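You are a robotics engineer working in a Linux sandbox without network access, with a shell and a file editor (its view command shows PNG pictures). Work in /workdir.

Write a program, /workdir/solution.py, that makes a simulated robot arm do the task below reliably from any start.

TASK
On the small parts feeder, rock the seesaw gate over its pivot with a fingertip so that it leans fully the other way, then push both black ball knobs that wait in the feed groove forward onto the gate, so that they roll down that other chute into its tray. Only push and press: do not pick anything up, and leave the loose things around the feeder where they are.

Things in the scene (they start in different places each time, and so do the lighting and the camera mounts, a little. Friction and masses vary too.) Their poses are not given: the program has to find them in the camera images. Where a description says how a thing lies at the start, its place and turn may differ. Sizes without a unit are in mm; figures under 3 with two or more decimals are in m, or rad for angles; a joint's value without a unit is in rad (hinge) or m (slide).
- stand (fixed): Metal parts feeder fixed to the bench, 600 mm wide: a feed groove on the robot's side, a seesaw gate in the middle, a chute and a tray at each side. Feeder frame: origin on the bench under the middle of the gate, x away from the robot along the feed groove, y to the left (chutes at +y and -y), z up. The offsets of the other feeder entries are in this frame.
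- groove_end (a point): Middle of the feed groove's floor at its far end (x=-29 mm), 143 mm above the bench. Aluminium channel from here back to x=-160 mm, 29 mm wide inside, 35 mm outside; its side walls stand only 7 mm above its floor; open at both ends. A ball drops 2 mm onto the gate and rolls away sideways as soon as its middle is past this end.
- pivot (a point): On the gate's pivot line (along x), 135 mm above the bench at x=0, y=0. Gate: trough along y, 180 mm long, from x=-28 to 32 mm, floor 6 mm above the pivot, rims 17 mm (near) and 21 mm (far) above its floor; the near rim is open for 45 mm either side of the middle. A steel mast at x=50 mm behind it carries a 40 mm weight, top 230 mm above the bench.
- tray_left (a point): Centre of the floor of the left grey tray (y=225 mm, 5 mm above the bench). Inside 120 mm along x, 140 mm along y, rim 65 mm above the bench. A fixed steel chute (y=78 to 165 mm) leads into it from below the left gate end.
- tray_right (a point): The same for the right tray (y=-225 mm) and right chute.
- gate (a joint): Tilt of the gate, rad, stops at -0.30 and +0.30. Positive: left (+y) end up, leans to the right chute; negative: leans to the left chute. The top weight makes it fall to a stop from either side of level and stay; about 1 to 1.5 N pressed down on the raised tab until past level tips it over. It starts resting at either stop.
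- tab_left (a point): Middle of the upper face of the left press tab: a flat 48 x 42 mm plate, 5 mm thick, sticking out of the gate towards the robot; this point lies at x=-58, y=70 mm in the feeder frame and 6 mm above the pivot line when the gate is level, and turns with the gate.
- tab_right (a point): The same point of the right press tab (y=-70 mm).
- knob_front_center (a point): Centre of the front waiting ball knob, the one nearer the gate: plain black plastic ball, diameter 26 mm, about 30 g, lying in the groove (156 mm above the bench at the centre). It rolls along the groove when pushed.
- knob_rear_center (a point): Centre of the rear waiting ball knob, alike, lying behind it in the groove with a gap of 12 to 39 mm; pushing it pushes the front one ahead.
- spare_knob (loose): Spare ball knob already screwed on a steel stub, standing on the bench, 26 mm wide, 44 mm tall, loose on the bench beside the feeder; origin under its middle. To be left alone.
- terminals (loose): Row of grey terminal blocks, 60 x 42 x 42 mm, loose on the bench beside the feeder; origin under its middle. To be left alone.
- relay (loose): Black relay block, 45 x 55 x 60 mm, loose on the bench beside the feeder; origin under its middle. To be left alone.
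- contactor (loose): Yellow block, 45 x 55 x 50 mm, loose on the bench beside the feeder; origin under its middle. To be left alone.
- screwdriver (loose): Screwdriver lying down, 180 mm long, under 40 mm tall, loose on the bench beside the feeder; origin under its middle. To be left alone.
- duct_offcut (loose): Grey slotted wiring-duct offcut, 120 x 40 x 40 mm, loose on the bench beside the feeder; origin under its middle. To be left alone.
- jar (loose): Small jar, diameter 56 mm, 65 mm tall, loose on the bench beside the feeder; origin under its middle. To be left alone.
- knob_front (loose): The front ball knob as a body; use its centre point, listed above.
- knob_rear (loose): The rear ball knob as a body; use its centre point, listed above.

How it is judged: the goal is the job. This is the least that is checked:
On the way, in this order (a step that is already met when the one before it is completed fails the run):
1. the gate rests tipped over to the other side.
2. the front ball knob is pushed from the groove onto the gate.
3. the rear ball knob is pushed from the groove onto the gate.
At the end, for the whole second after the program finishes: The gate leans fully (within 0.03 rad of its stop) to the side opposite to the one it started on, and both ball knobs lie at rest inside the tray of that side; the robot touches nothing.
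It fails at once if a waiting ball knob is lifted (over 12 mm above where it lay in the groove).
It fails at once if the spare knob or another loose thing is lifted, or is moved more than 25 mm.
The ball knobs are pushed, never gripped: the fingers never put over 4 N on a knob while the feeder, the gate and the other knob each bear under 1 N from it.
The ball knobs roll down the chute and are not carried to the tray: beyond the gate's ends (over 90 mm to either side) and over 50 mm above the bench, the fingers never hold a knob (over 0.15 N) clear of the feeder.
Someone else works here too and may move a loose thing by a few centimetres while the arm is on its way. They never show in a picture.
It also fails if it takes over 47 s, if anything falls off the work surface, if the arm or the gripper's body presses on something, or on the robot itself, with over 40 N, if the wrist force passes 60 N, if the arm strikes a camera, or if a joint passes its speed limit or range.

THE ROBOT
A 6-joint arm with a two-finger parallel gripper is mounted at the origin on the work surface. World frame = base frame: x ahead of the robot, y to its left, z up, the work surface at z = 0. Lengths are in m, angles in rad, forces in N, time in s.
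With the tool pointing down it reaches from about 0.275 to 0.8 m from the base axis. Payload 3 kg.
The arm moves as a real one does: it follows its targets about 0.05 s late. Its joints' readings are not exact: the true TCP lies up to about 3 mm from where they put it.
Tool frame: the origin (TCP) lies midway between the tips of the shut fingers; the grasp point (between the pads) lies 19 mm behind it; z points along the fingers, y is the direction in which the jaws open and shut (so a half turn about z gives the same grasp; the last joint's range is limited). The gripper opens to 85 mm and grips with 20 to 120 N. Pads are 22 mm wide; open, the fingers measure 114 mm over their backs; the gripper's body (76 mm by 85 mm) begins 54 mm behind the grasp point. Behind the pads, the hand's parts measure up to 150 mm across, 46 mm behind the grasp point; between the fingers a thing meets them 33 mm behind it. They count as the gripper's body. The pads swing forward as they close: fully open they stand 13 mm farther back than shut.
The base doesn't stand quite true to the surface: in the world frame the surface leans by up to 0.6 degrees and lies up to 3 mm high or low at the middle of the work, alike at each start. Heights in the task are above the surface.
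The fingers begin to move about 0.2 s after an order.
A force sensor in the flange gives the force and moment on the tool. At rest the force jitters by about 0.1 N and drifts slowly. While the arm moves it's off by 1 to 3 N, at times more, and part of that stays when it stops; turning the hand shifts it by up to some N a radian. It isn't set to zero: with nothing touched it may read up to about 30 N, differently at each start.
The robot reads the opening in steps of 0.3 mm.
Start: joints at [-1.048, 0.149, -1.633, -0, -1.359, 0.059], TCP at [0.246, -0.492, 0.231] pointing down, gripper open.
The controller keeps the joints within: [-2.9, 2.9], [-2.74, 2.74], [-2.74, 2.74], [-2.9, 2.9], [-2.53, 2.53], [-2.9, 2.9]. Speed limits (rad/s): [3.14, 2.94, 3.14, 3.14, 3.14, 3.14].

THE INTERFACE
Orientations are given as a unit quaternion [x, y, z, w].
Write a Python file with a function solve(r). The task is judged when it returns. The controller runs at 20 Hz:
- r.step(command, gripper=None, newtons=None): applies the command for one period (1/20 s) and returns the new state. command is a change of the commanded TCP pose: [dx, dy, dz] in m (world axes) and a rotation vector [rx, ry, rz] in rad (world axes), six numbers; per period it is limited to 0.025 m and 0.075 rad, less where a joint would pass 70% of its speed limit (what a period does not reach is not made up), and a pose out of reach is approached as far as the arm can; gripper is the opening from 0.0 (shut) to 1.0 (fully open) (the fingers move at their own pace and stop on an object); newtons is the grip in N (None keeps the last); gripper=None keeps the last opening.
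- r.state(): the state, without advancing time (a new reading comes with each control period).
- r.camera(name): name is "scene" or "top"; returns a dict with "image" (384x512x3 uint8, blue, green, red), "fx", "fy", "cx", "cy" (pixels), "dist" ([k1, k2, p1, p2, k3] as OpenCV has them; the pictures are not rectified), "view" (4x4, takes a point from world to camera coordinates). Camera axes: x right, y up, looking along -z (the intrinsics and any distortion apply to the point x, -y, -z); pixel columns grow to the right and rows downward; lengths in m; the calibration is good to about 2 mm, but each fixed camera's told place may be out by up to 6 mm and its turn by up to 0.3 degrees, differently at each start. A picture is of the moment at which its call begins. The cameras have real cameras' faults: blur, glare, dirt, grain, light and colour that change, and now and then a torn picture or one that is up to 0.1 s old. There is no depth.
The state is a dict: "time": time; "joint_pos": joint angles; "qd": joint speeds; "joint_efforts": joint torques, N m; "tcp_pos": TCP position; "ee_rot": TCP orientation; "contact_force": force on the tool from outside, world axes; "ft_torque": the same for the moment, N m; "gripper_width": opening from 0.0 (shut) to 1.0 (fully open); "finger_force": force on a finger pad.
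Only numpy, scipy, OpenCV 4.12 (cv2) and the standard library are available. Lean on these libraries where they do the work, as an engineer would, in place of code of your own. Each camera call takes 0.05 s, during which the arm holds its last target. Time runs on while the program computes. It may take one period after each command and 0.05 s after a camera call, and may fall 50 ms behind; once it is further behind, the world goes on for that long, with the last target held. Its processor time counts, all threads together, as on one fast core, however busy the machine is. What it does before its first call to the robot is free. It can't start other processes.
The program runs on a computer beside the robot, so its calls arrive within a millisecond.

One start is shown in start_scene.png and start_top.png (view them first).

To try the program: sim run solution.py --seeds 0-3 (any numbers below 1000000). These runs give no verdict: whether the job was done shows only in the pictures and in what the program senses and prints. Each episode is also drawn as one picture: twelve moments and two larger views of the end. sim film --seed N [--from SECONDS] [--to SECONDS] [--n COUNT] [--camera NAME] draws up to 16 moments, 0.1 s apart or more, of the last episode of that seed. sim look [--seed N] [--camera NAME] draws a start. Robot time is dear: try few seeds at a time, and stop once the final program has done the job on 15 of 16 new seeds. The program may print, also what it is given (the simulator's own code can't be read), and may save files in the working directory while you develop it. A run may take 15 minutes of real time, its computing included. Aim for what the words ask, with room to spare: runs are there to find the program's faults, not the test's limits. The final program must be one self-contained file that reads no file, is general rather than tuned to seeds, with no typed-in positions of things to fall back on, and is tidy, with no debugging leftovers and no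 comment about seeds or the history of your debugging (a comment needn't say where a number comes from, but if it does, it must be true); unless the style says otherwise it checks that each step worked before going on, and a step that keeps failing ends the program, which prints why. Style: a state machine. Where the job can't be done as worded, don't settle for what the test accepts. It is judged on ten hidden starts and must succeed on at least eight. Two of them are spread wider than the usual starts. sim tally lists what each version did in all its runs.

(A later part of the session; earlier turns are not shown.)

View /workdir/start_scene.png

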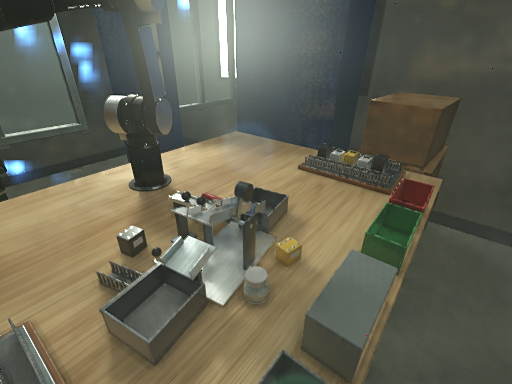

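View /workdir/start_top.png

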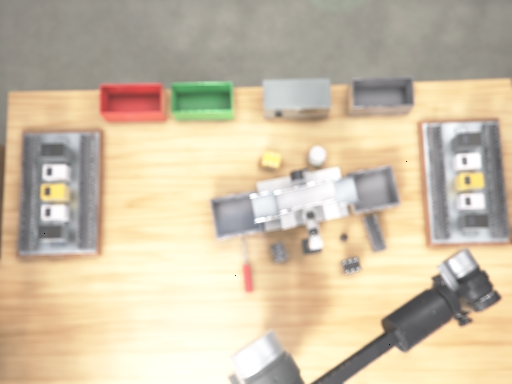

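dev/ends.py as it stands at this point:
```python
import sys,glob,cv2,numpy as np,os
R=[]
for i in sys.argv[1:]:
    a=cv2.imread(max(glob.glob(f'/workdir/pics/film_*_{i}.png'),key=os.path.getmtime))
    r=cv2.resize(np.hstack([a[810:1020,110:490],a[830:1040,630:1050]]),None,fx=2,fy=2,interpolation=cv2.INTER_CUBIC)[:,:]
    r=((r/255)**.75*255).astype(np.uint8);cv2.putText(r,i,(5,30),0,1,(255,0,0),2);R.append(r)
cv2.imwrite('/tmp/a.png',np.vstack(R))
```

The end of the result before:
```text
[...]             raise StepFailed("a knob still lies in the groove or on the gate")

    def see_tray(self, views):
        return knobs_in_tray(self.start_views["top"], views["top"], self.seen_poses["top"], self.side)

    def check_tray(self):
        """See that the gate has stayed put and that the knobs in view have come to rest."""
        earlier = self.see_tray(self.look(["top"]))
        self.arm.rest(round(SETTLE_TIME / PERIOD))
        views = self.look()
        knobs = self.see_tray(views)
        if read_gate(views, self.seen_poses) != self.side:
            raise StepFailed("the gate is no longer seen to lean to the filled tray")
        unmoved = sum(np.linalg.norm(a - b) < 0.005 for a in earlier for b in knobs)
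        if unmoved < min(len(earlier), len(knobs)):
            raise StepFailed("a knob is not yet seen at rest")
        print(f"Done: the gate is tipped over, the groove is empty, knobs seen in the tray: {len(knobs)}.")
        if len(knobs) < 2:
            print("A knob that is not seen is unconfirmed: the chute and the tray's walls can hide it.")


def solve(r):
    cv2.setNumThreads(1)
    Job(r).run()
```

```bash
cd /workdir; sim run solution.py --seeds 200-207 | grep -v -e drawn -e printed -e unconfirmed; cat > dev/ends.py <<'E'
import sys,glob,cv2,numpy as np,os
R=[]
for i in sys.argv[1:]:
    a=cv2.imread(max(glob.glob(f'/workdir/pics/film_*_{i}.png'),key=os.path.getmtime))
    r=cv2.resize(a[820:1000,110:490],None,fx=2.5,fy=2.5,interpolation=cv2.INTER_CUBIC)
    r[-140:,-220:]=cv2.resize(a[75:180,45:210],(220,140),interpolation=cv2.INTER_CUBIC)
    cv2.putText(r,i,(5,30),0,1,(255,0,0),2);R.append(r)
cv2.imwrite('/tmp/a.png',np.vstack([np.hstack(R[k:k+2]) for k in range(0,len(R),2)]))
E
python3 dev/ends.py $(seq 200 207)
```

View /tmp/a.png

```text
seed 200: ran (31.8 s, 0.85 s of it while the program computed)
  peaks (forces smoothed over 0.04 s; joint_speed as a share of its limit): {'wrist_N': 14.1, 'joint_speed': 0.39}
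    Done: the gate is tipped over, the groove is empty, knobs seen in the tray: 2.
seed 201: ran (31.35 s, 0.85 s of it while the program computed)
  peaks (forces smoothed over 0.04 s; joint_speed as a share of its limit): {'wrist_N': 14.41, 'joint_speed': 0.31}
    Done: the gate is tipped over, the groove is empty, knobs seen in the tray: 1.
seed 202: ran (31.05 s, 0.85 s of it while the program computed)
  peaks (forces smoothed over 0.04 s; joint_speed as a share of its limit): {'wrist_N': 15.61, 'joint_speed': 0.36}
    Done: the gate is tipped over, the groove is empty, knobs seen in the tray: 1.
seed 203: ran (30.87 s, 0.88 s of it while the program computed)
  peaks (forces smoothed over 0.04 s; joint_speed as a share of its limit): {'wrist_N': 14.18, 'joint_speed': 0.33}
    Done: the gate is tipped over, the groove is empty, knobs seen in the tray: 1.
seed 204: ran (31.76 s, 0.81 s of it while the program computed)
  peaks (forces smoothed over 0.04 s; joint_speed as a share of its limit): {'wrist_N': 13.57, 'joint_speed': 0.36}
    Done: the gate is tipped over, the groove is empty, knobs seen in the tray: 2.
seed 205: ran (31.32 s, 0.87 s of it while the program computed)
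  peaks (forces smoothed over 0.04 s; joint_speed as a share of its limit): {'wrist_N': 12.69, 'joint_speed': 0.32}
    Done: the gate is tipped over, the groove is empty, knobs seen in the tray: 2.
seed 206: ran (30.92 s, 0.82 s of it while the program computed)
  peaks (forces smoothed over 0.04 s; joint_speed as a share of its limit): {'wrist_N': 12.98, 'joint_speed': 0.32}
    Done: the gate is tipped over, the groove is empty, knobs seen in the tray: 1.
seed 207: ran (31.31 s, 0.76 s of it while the program computed)
  peaks (forces smoothed over 0.04 s; joint_speed as a share of its limit): {'wrist_N': 12.05, 'joint_speed': 0.35}
    Done: the gate is tipped over, the groove is empty, knobs seen in the tray: 2.
8 run
```

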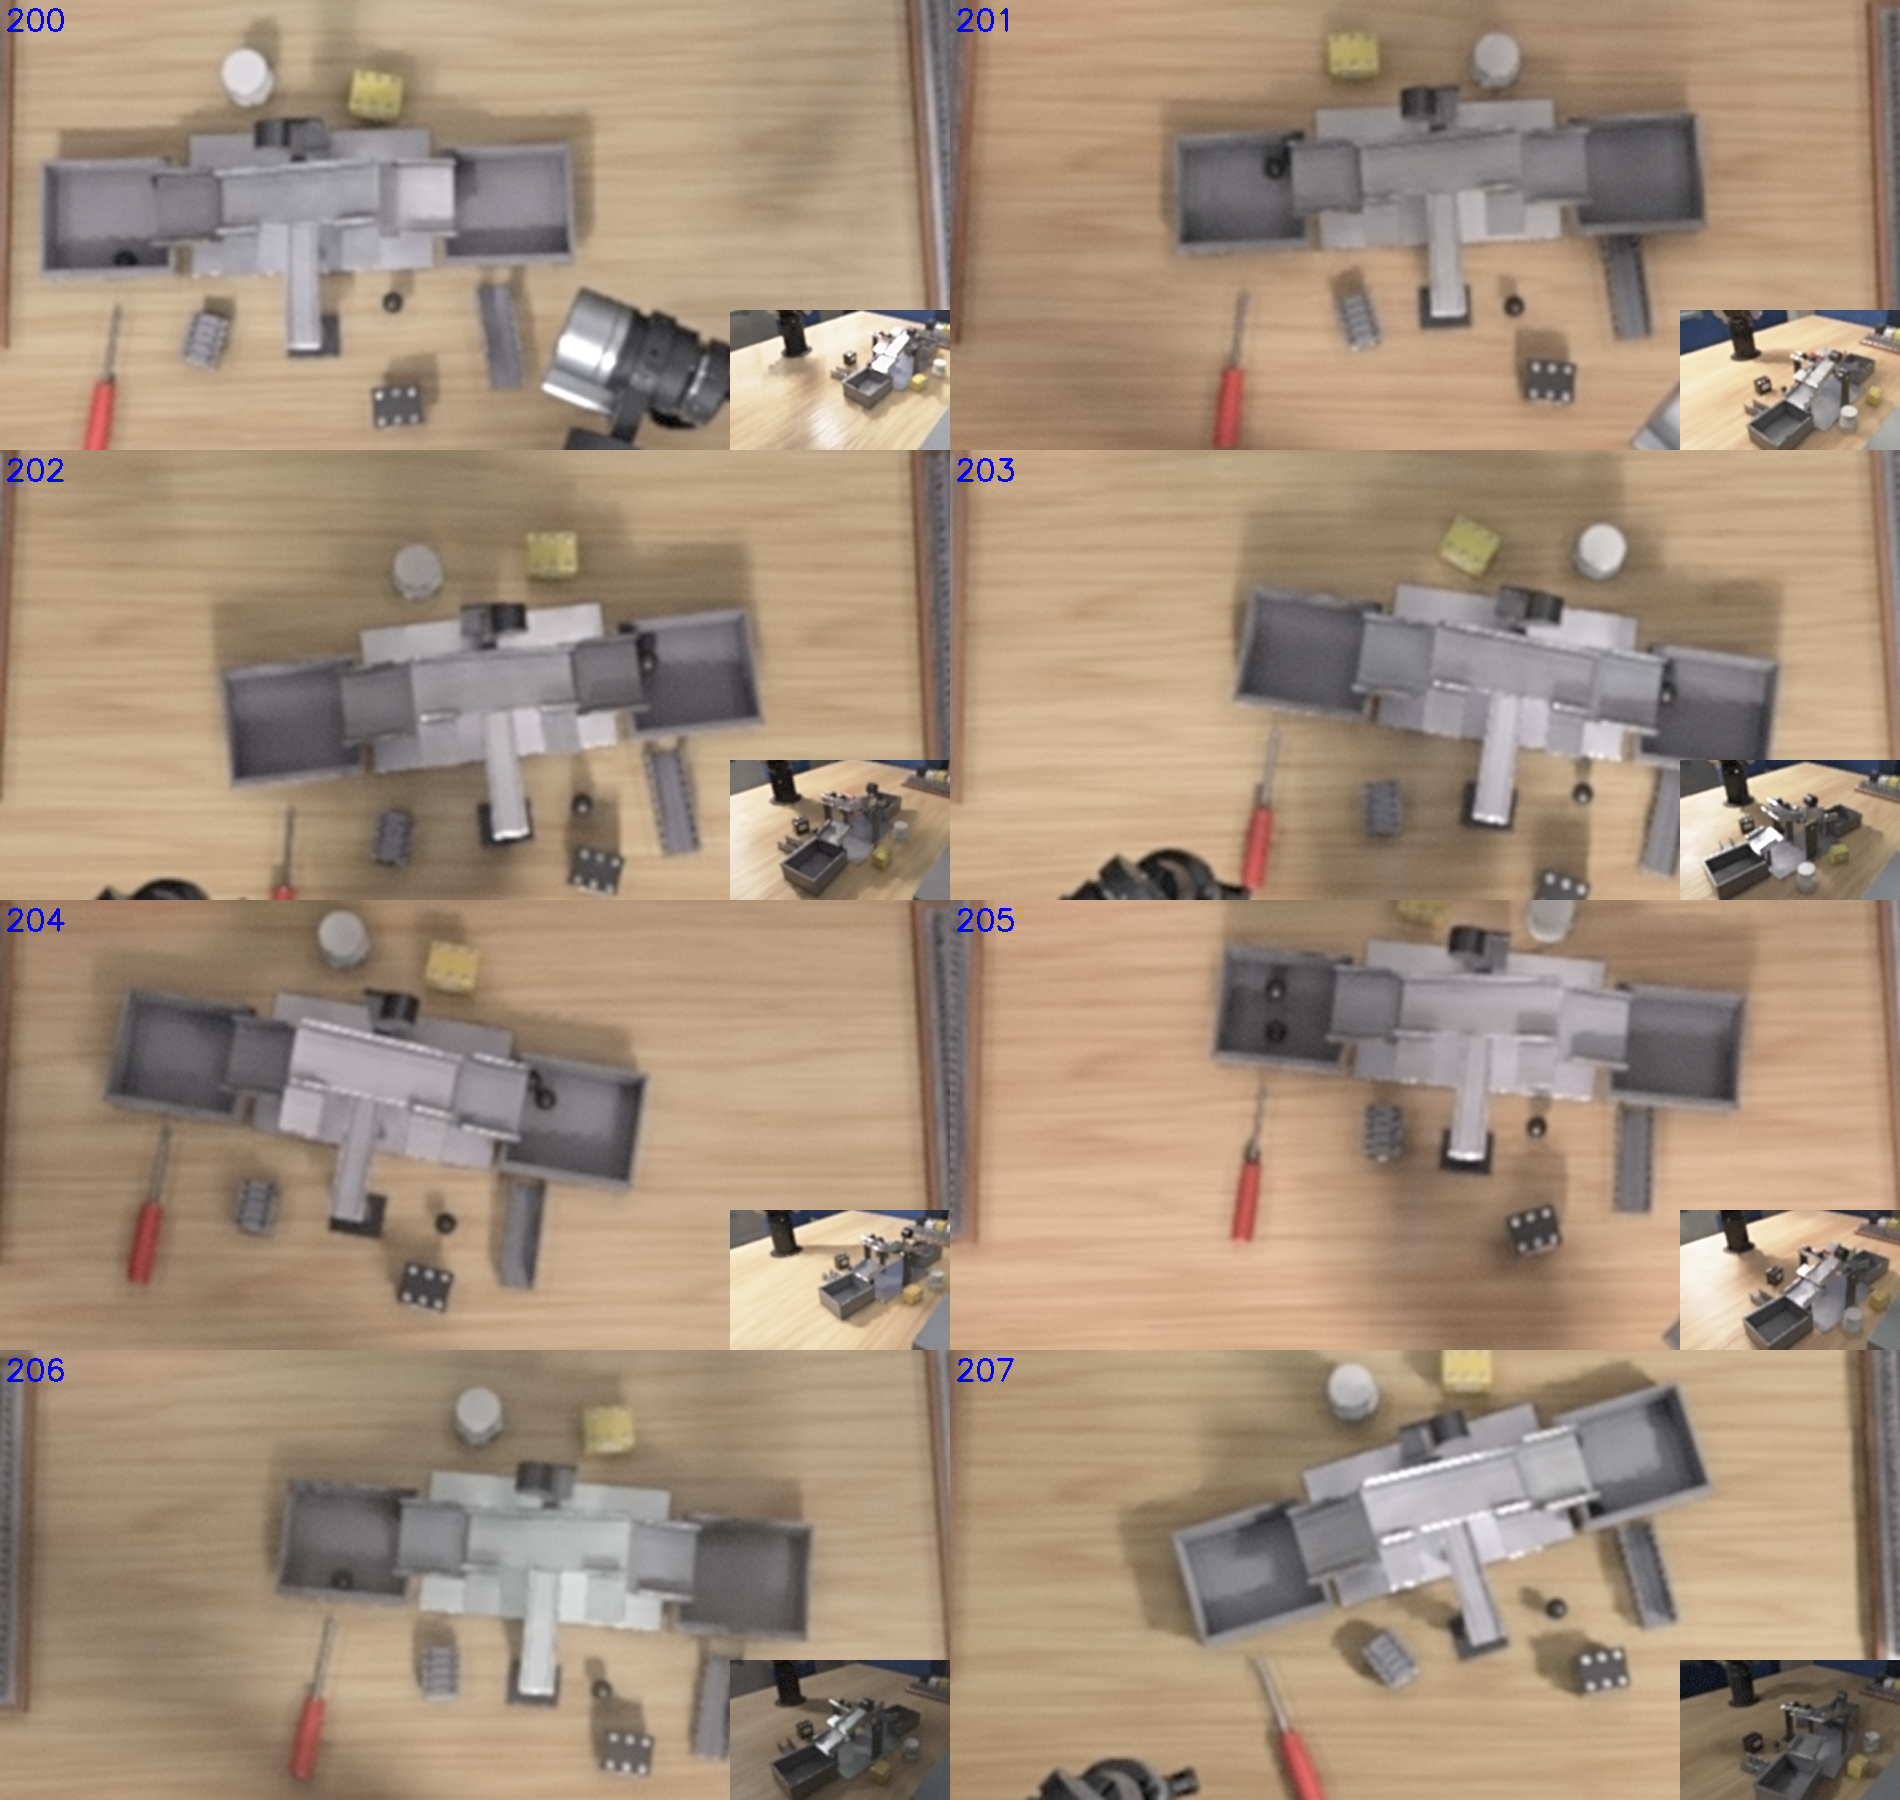

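```bash
cd /workdir; cat > dev/arr.py <<'E'
import sys,subprocess,cv2,numpy as np
R=[]
for a in sys.argv[1:]:
    s,t,x,y=a.split(',');t=float(t);x=int((110+int(x)/2.5)/2);y=int((145+int(y)/2.5)/2)
    f=subprocess.check_output(f'sim film --seed {s} --from {t-7.75:.2f} --to {t-5.5:.2f} --n 16 --camera top',shell=True,text=True).split()[-1]
    im=cv2.imread(f);T=[cv2.resize(im[i*225+y-20:i*225+y+20,j*300+x-20:j*300+x+20],(220,220),interpolation=cv2.INTER_CUBIC) for i in range(4) for j in range(4)]
    cv2.putText(T[0],s,(3,22),0,.8,(255,0,0),2);R+=[np.hstack(T[:8]),np.hstack(T[8:])]
cv2.imwrite('/tmp/b.png',(np.vstack(R)*1.4).clip(0,255).astype(np.uint8))
E
python3 dev/arr.py 200,31.8,110,215 206,30.92,350,190 207,31.31,690,105; python3 -c "
import cv2,glob,numpy as np
cv2.imwrite('/tmp/c.png',np.hstack([(255*(cv2.resize(cv2.imread(glob.glob(f'pics/film_*_{i}.png')[0])[860:1110,680:980],None,fx=3,fy=3,interpolation=cv2.INTER_CUBIC)/255)**.6).astype('uint8') for i in(207,203)]))"
```

View /tmp/b.png

View /tmp/c.png

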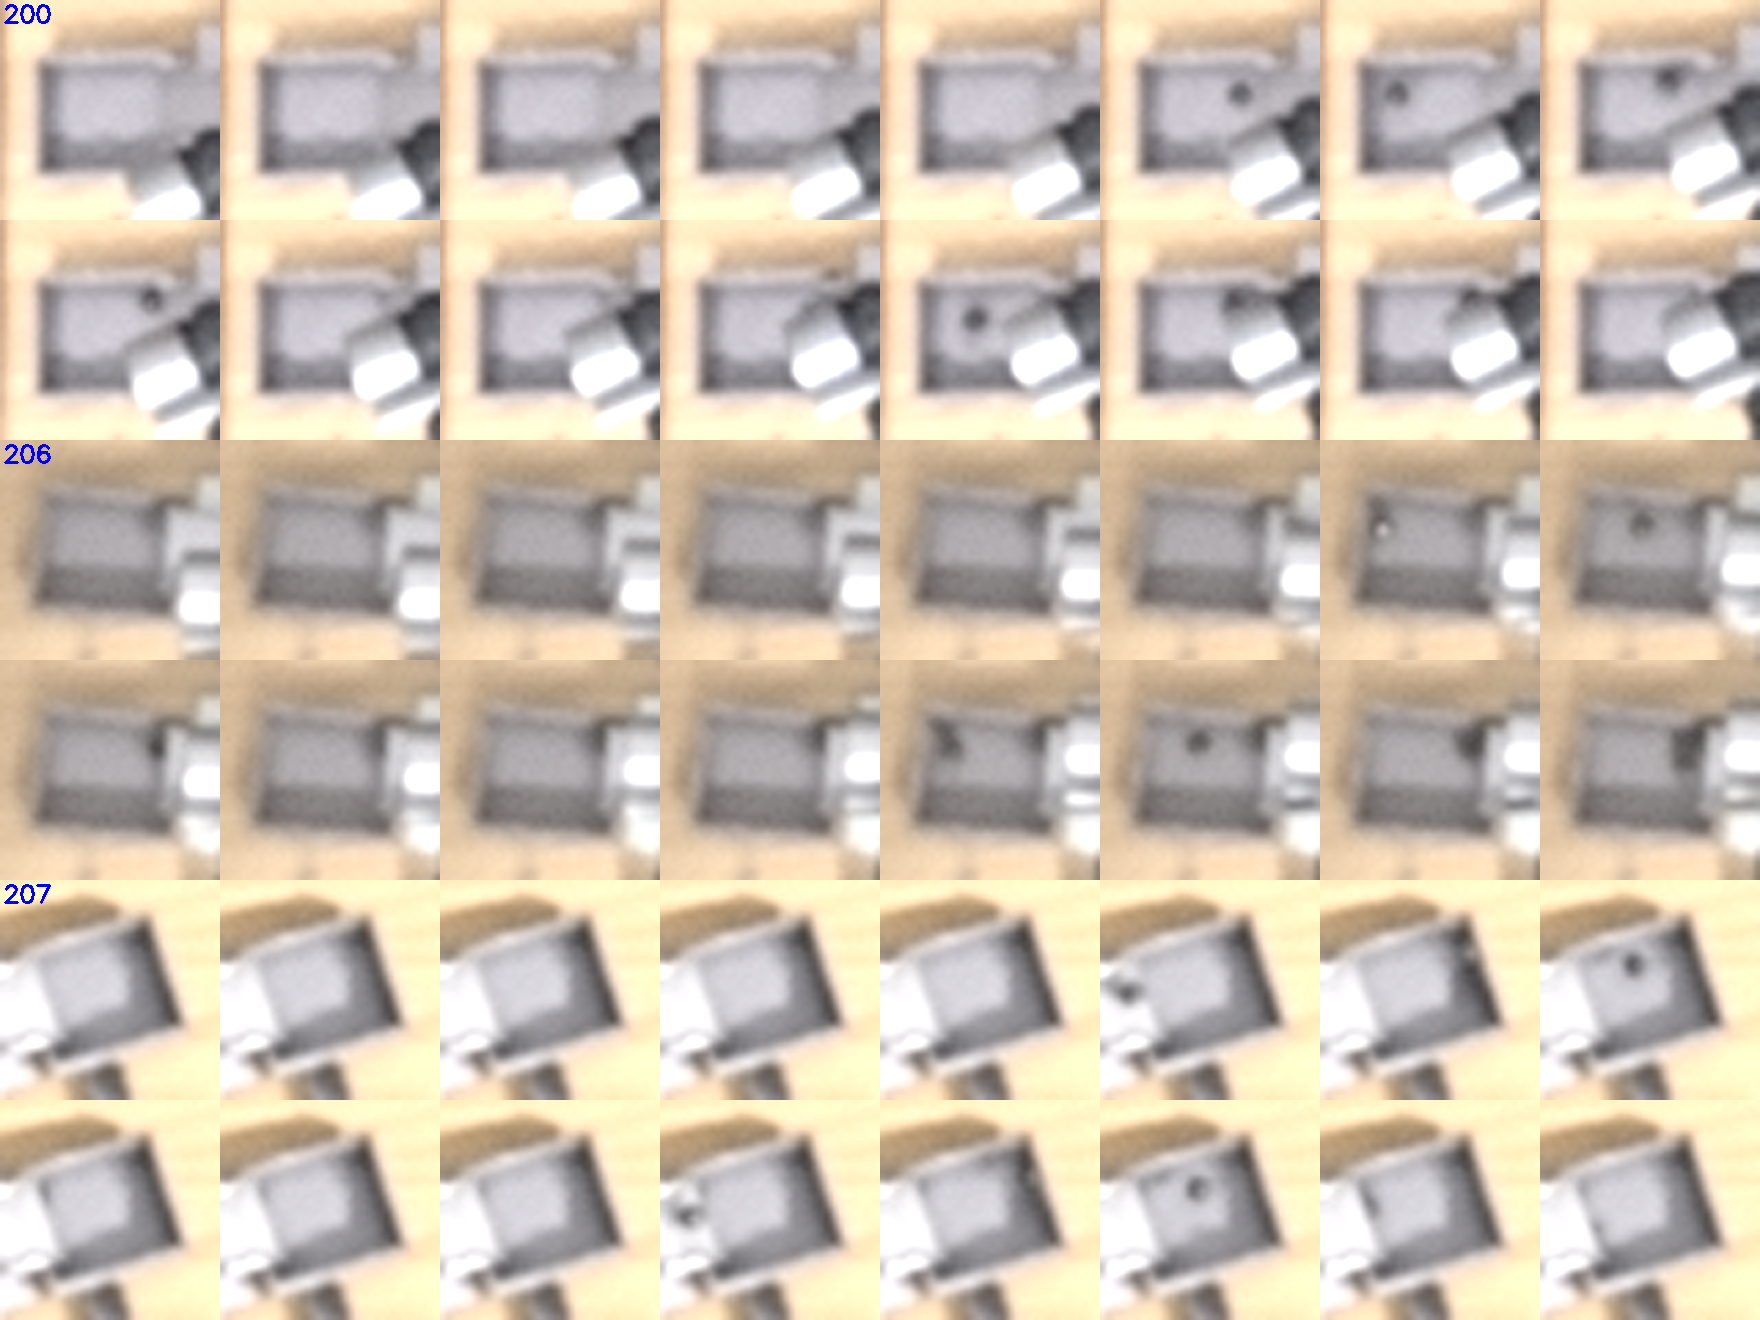

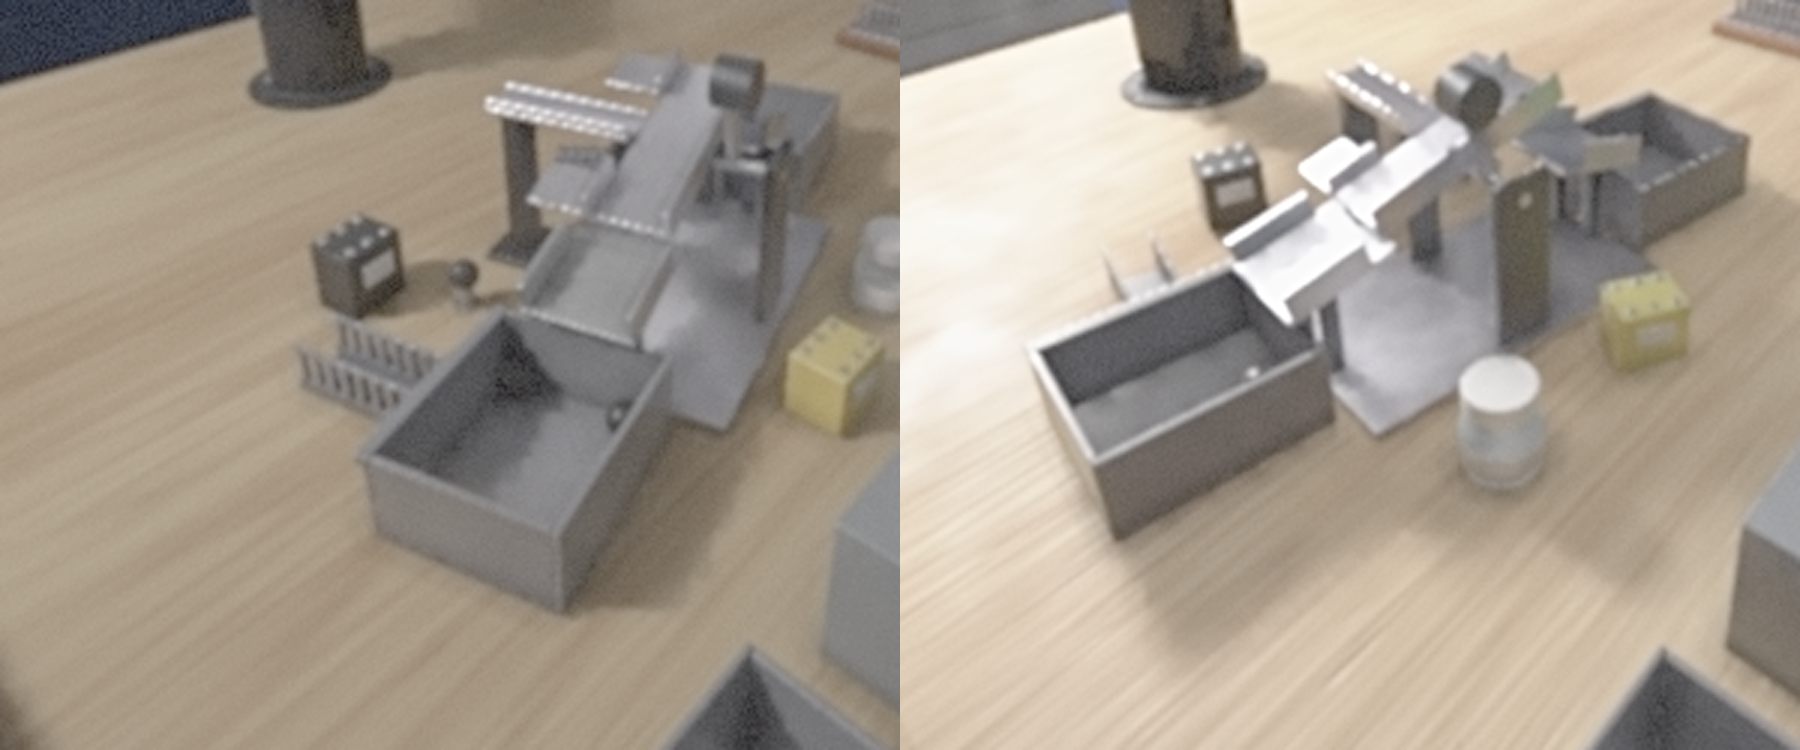

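```bash
cd /workdir; sim run solution.py --seeds 208-215 | grep -v -e drawn -e printed -e unconfirmed; python3 dev/ends.py $(seq 208 215); sim tally
```

View /tmp/a.png

```text
seed 208: ran (31.79 s, 0.84 s of it while the program computed)
  peaks (forces smoothed over 0.04 s; joint_speed as a share of its limit): {'wrist_N': 15.06, 'joint_speed': 0.36}
    Done: the gate is tipped over, the groove is empty, knobs seen in the tray: 1.
seed 209: ran (31.01 s, 0.91 s of it while the program computed)
  peaks (forces smoothed over 0.04 s; joint_speed as a share of its limit): {'wrist_N': 12.15, 'joint_speed': 0.27}
    Done: the gate is tipped over, the groove is empty, knobs seen in the tray: 1.
seed 210: ran (31.06 s, 0.91 s of it while the program computed)
  peaks (forces smoothed over 0.04 s; joint_speed as a share of its limit): {'wrist_N': 13.77, 'joint_speed': 0.35}
    Done: the gate is tipped over, the groove is empty, knobs seen in the tray: 2.
seed 211: ran (31.07 s, 0.78 s of it while the program computed)
  peaks (forces smoothed over 0.04 s; joint_speed as a share of its limit): {'wrist_N': 13.47, 'joint_speed': 0.32}
    Done: the gate is tipped over, the groove is empty, knobs seen in the tray: 2.
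seed 212: ran (31.12 s, 0.78 s of it while the program computed)
  peaks (forces smoothed over 0.04 s; joint_speed as a share of its limit): {'wrist_N': 12.53, 'joint_speed': 0.35}
    Done: the gate is tipped over, the groove is empty, knobs seen in the tray: 2.
seed 213: ran (31.37 s, 0.88 s of it while the program computed)
  peaks (forces smoothed over 0.04 s; joint_speed as a share of its limit): {'wrist_N': 10.94, 'joint_speed': 0.32}
    Done: the gate is tipped over, the groove is empty, knobs seen in the tray: 1.
seed 214: ran (31.37 s, 0.78 s of it while the program computed)
  peaks (forces smoothed over 0.04 s; joint_speed as a share of its limit): {'wrist_N': 15.42, 'joint_speed': 0.35}
    Done: the gate is tipped over, the groove is empty, knobs seen in the tray: 2.
seed 215: ran (31.4 s, 0.8 s of it while the program computed)
  peaks (forces smoothed over 0.04 s; joint_speed as a share of its limit): {'wrist_N': 14.11, 'joint_speed': 0.26}
    Done: the gate is tipped over, the groove is empty, knobs seen in the tray: 1.
8 run
version 1, capture.py: 28 runs, on seeds 0-27; peak wrist force 0 N, highest fall 0 mm
version 2, logged.py: 2 runs, on seeds 3-4; peak wrist force 17 N, highest fall 0 mm
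version 3, logged.py: 2 runs, on seeds 3-4; peak wrist force 10 N, highest fall 145 mm
version 4, logged.py: 4 runs, on seeds 0,8-9,11; peak wrist force 11 N, highest fall 112 mm
version 5, logged.py: 3 runs, on seeds 8,19,102; peak wrist force 14 N, highest fall 127 mm
version 6, solution.py: 6 runs, on seeds 100-105; peak wrist force 16 N, highest fall 116 mm
version 7, solution.py as it stands: 16 runs, on seeds 200-215; peak wrist force 16 N, highest fall 130 mm
```

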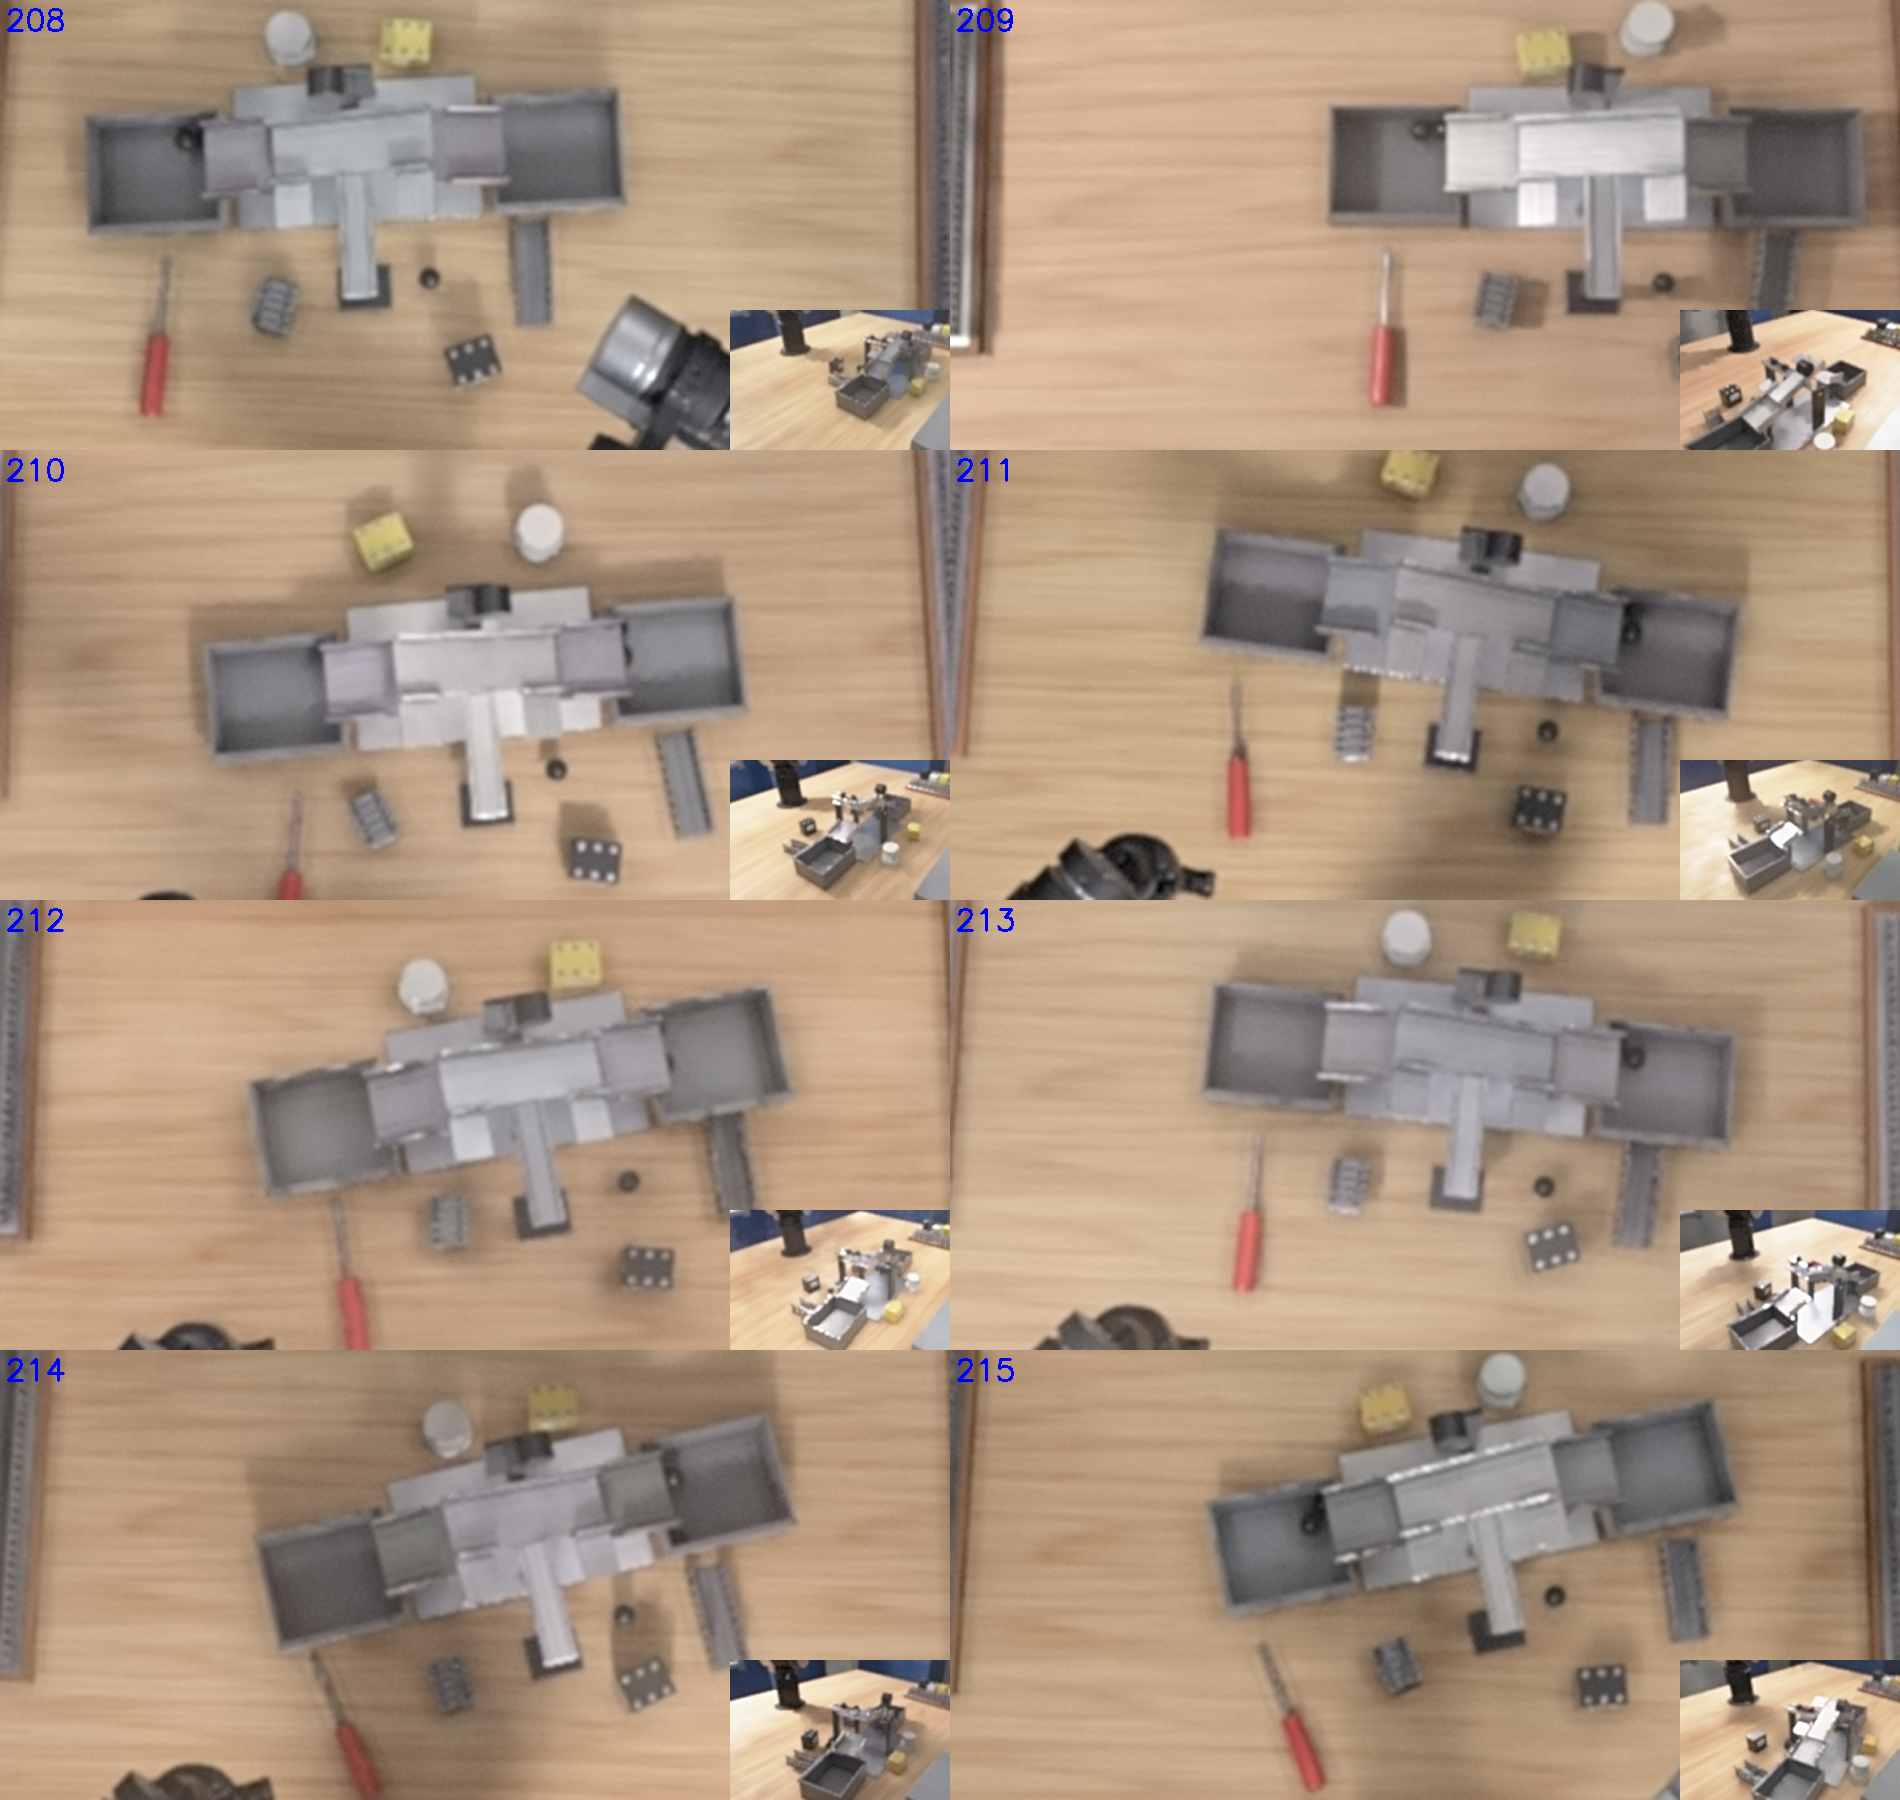

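```bash
cd /workdir; python3 dev/arr.py 208,31.79,155,175 212,31.12,715,155 213,31.37,720,180 203,30.87,760,255; rm -f logged.py; mv capture.py dev/
```

View /tmp/b.png

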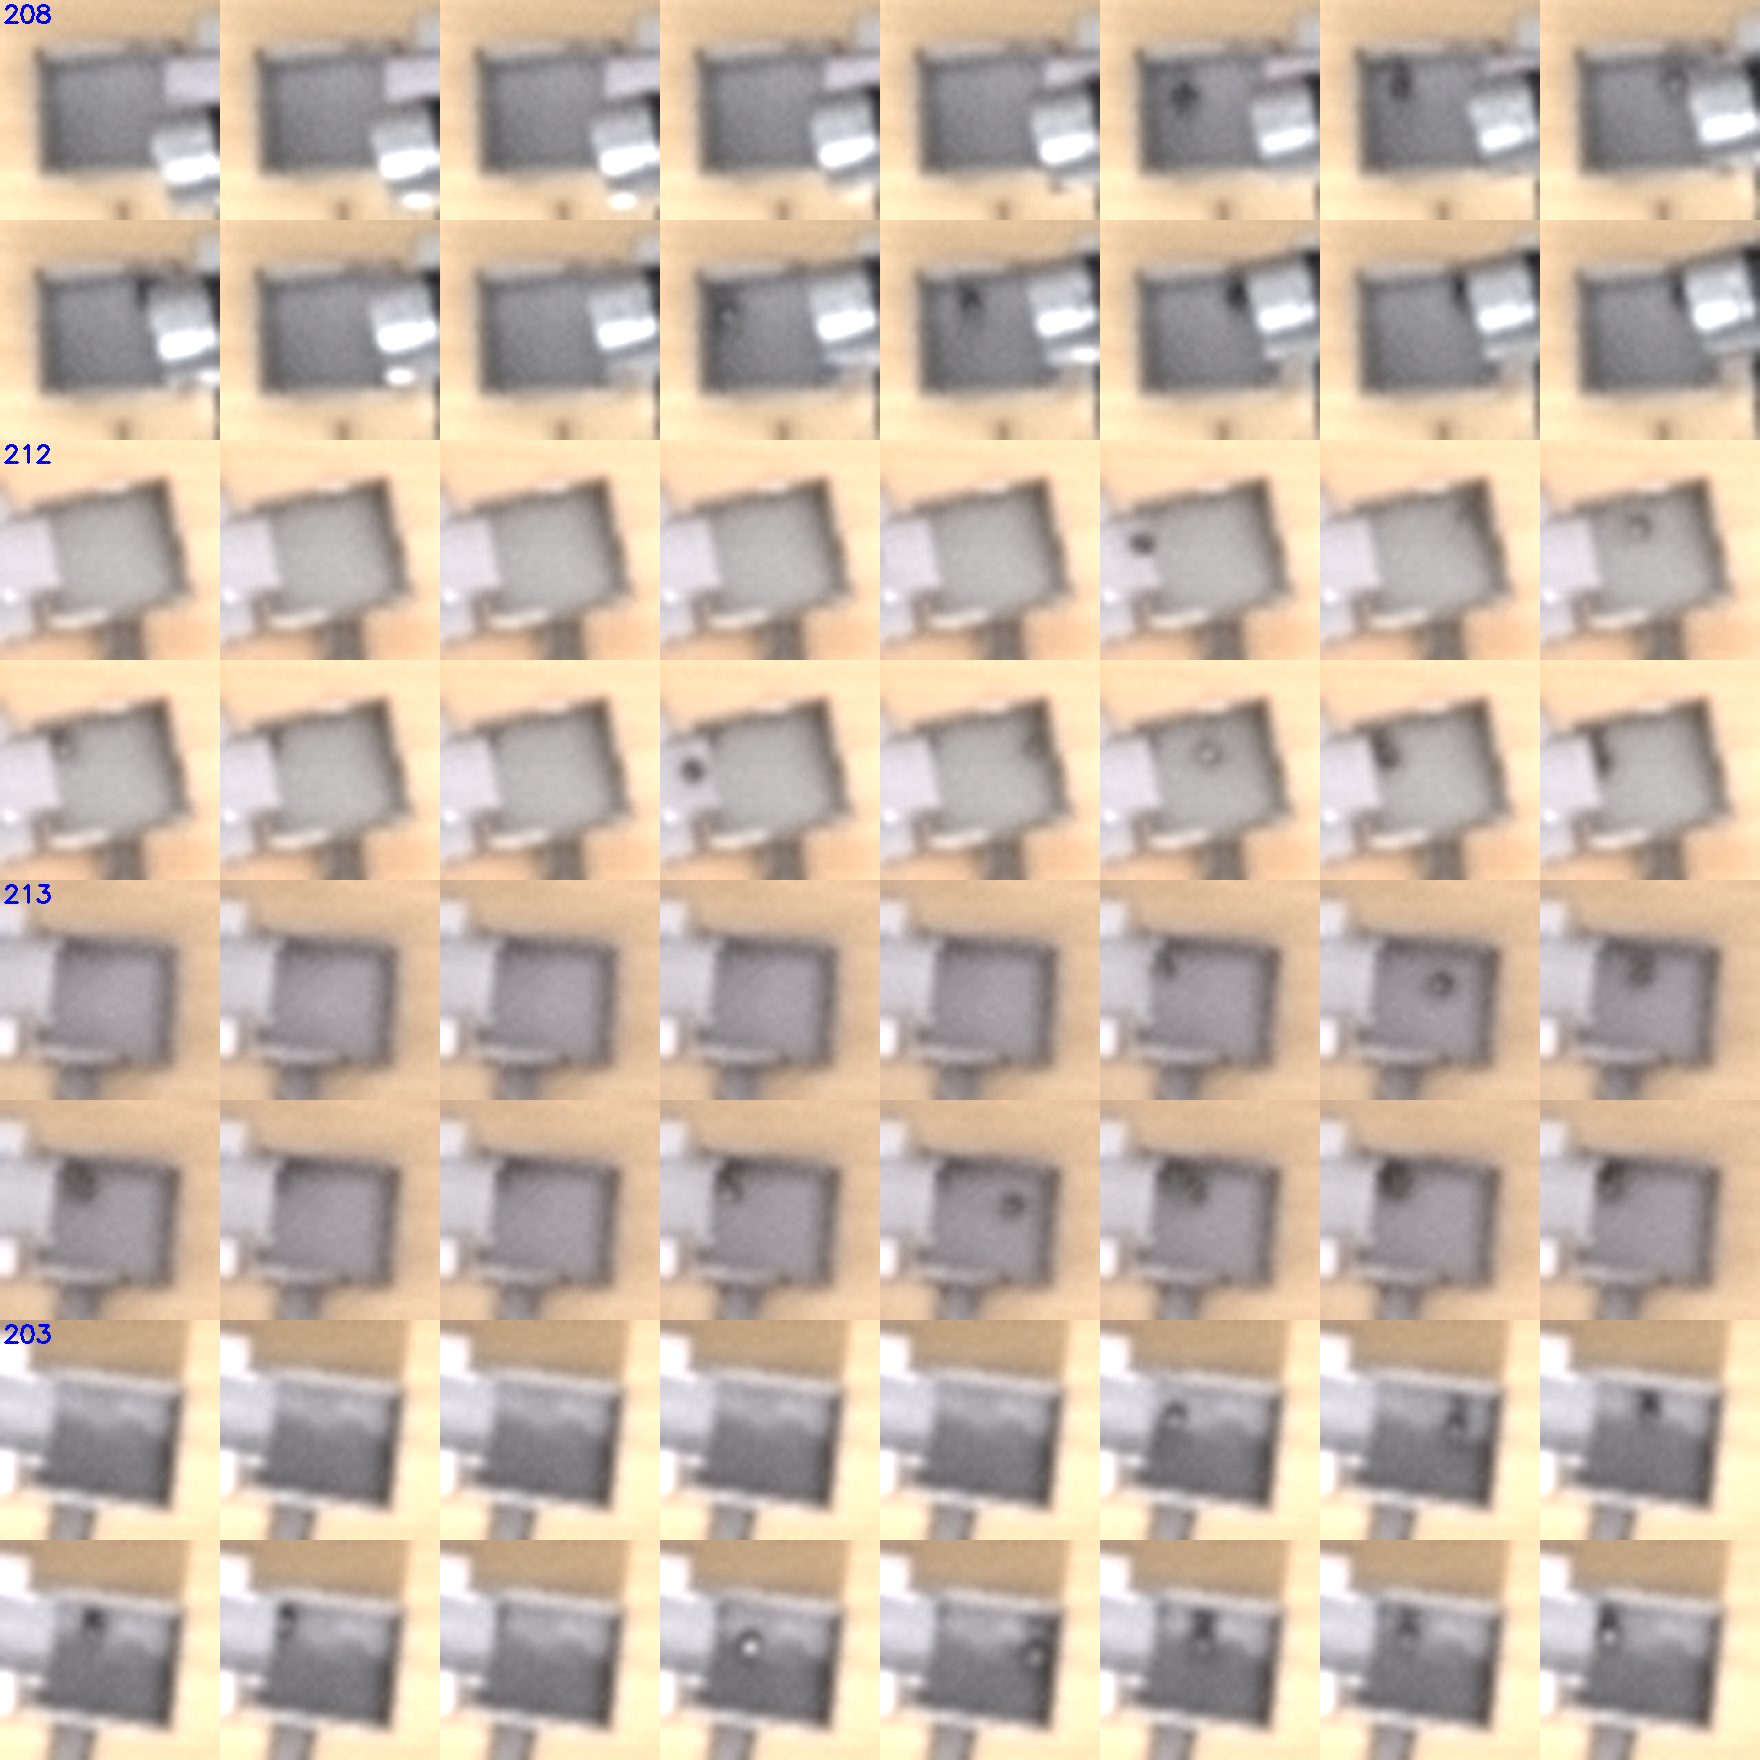

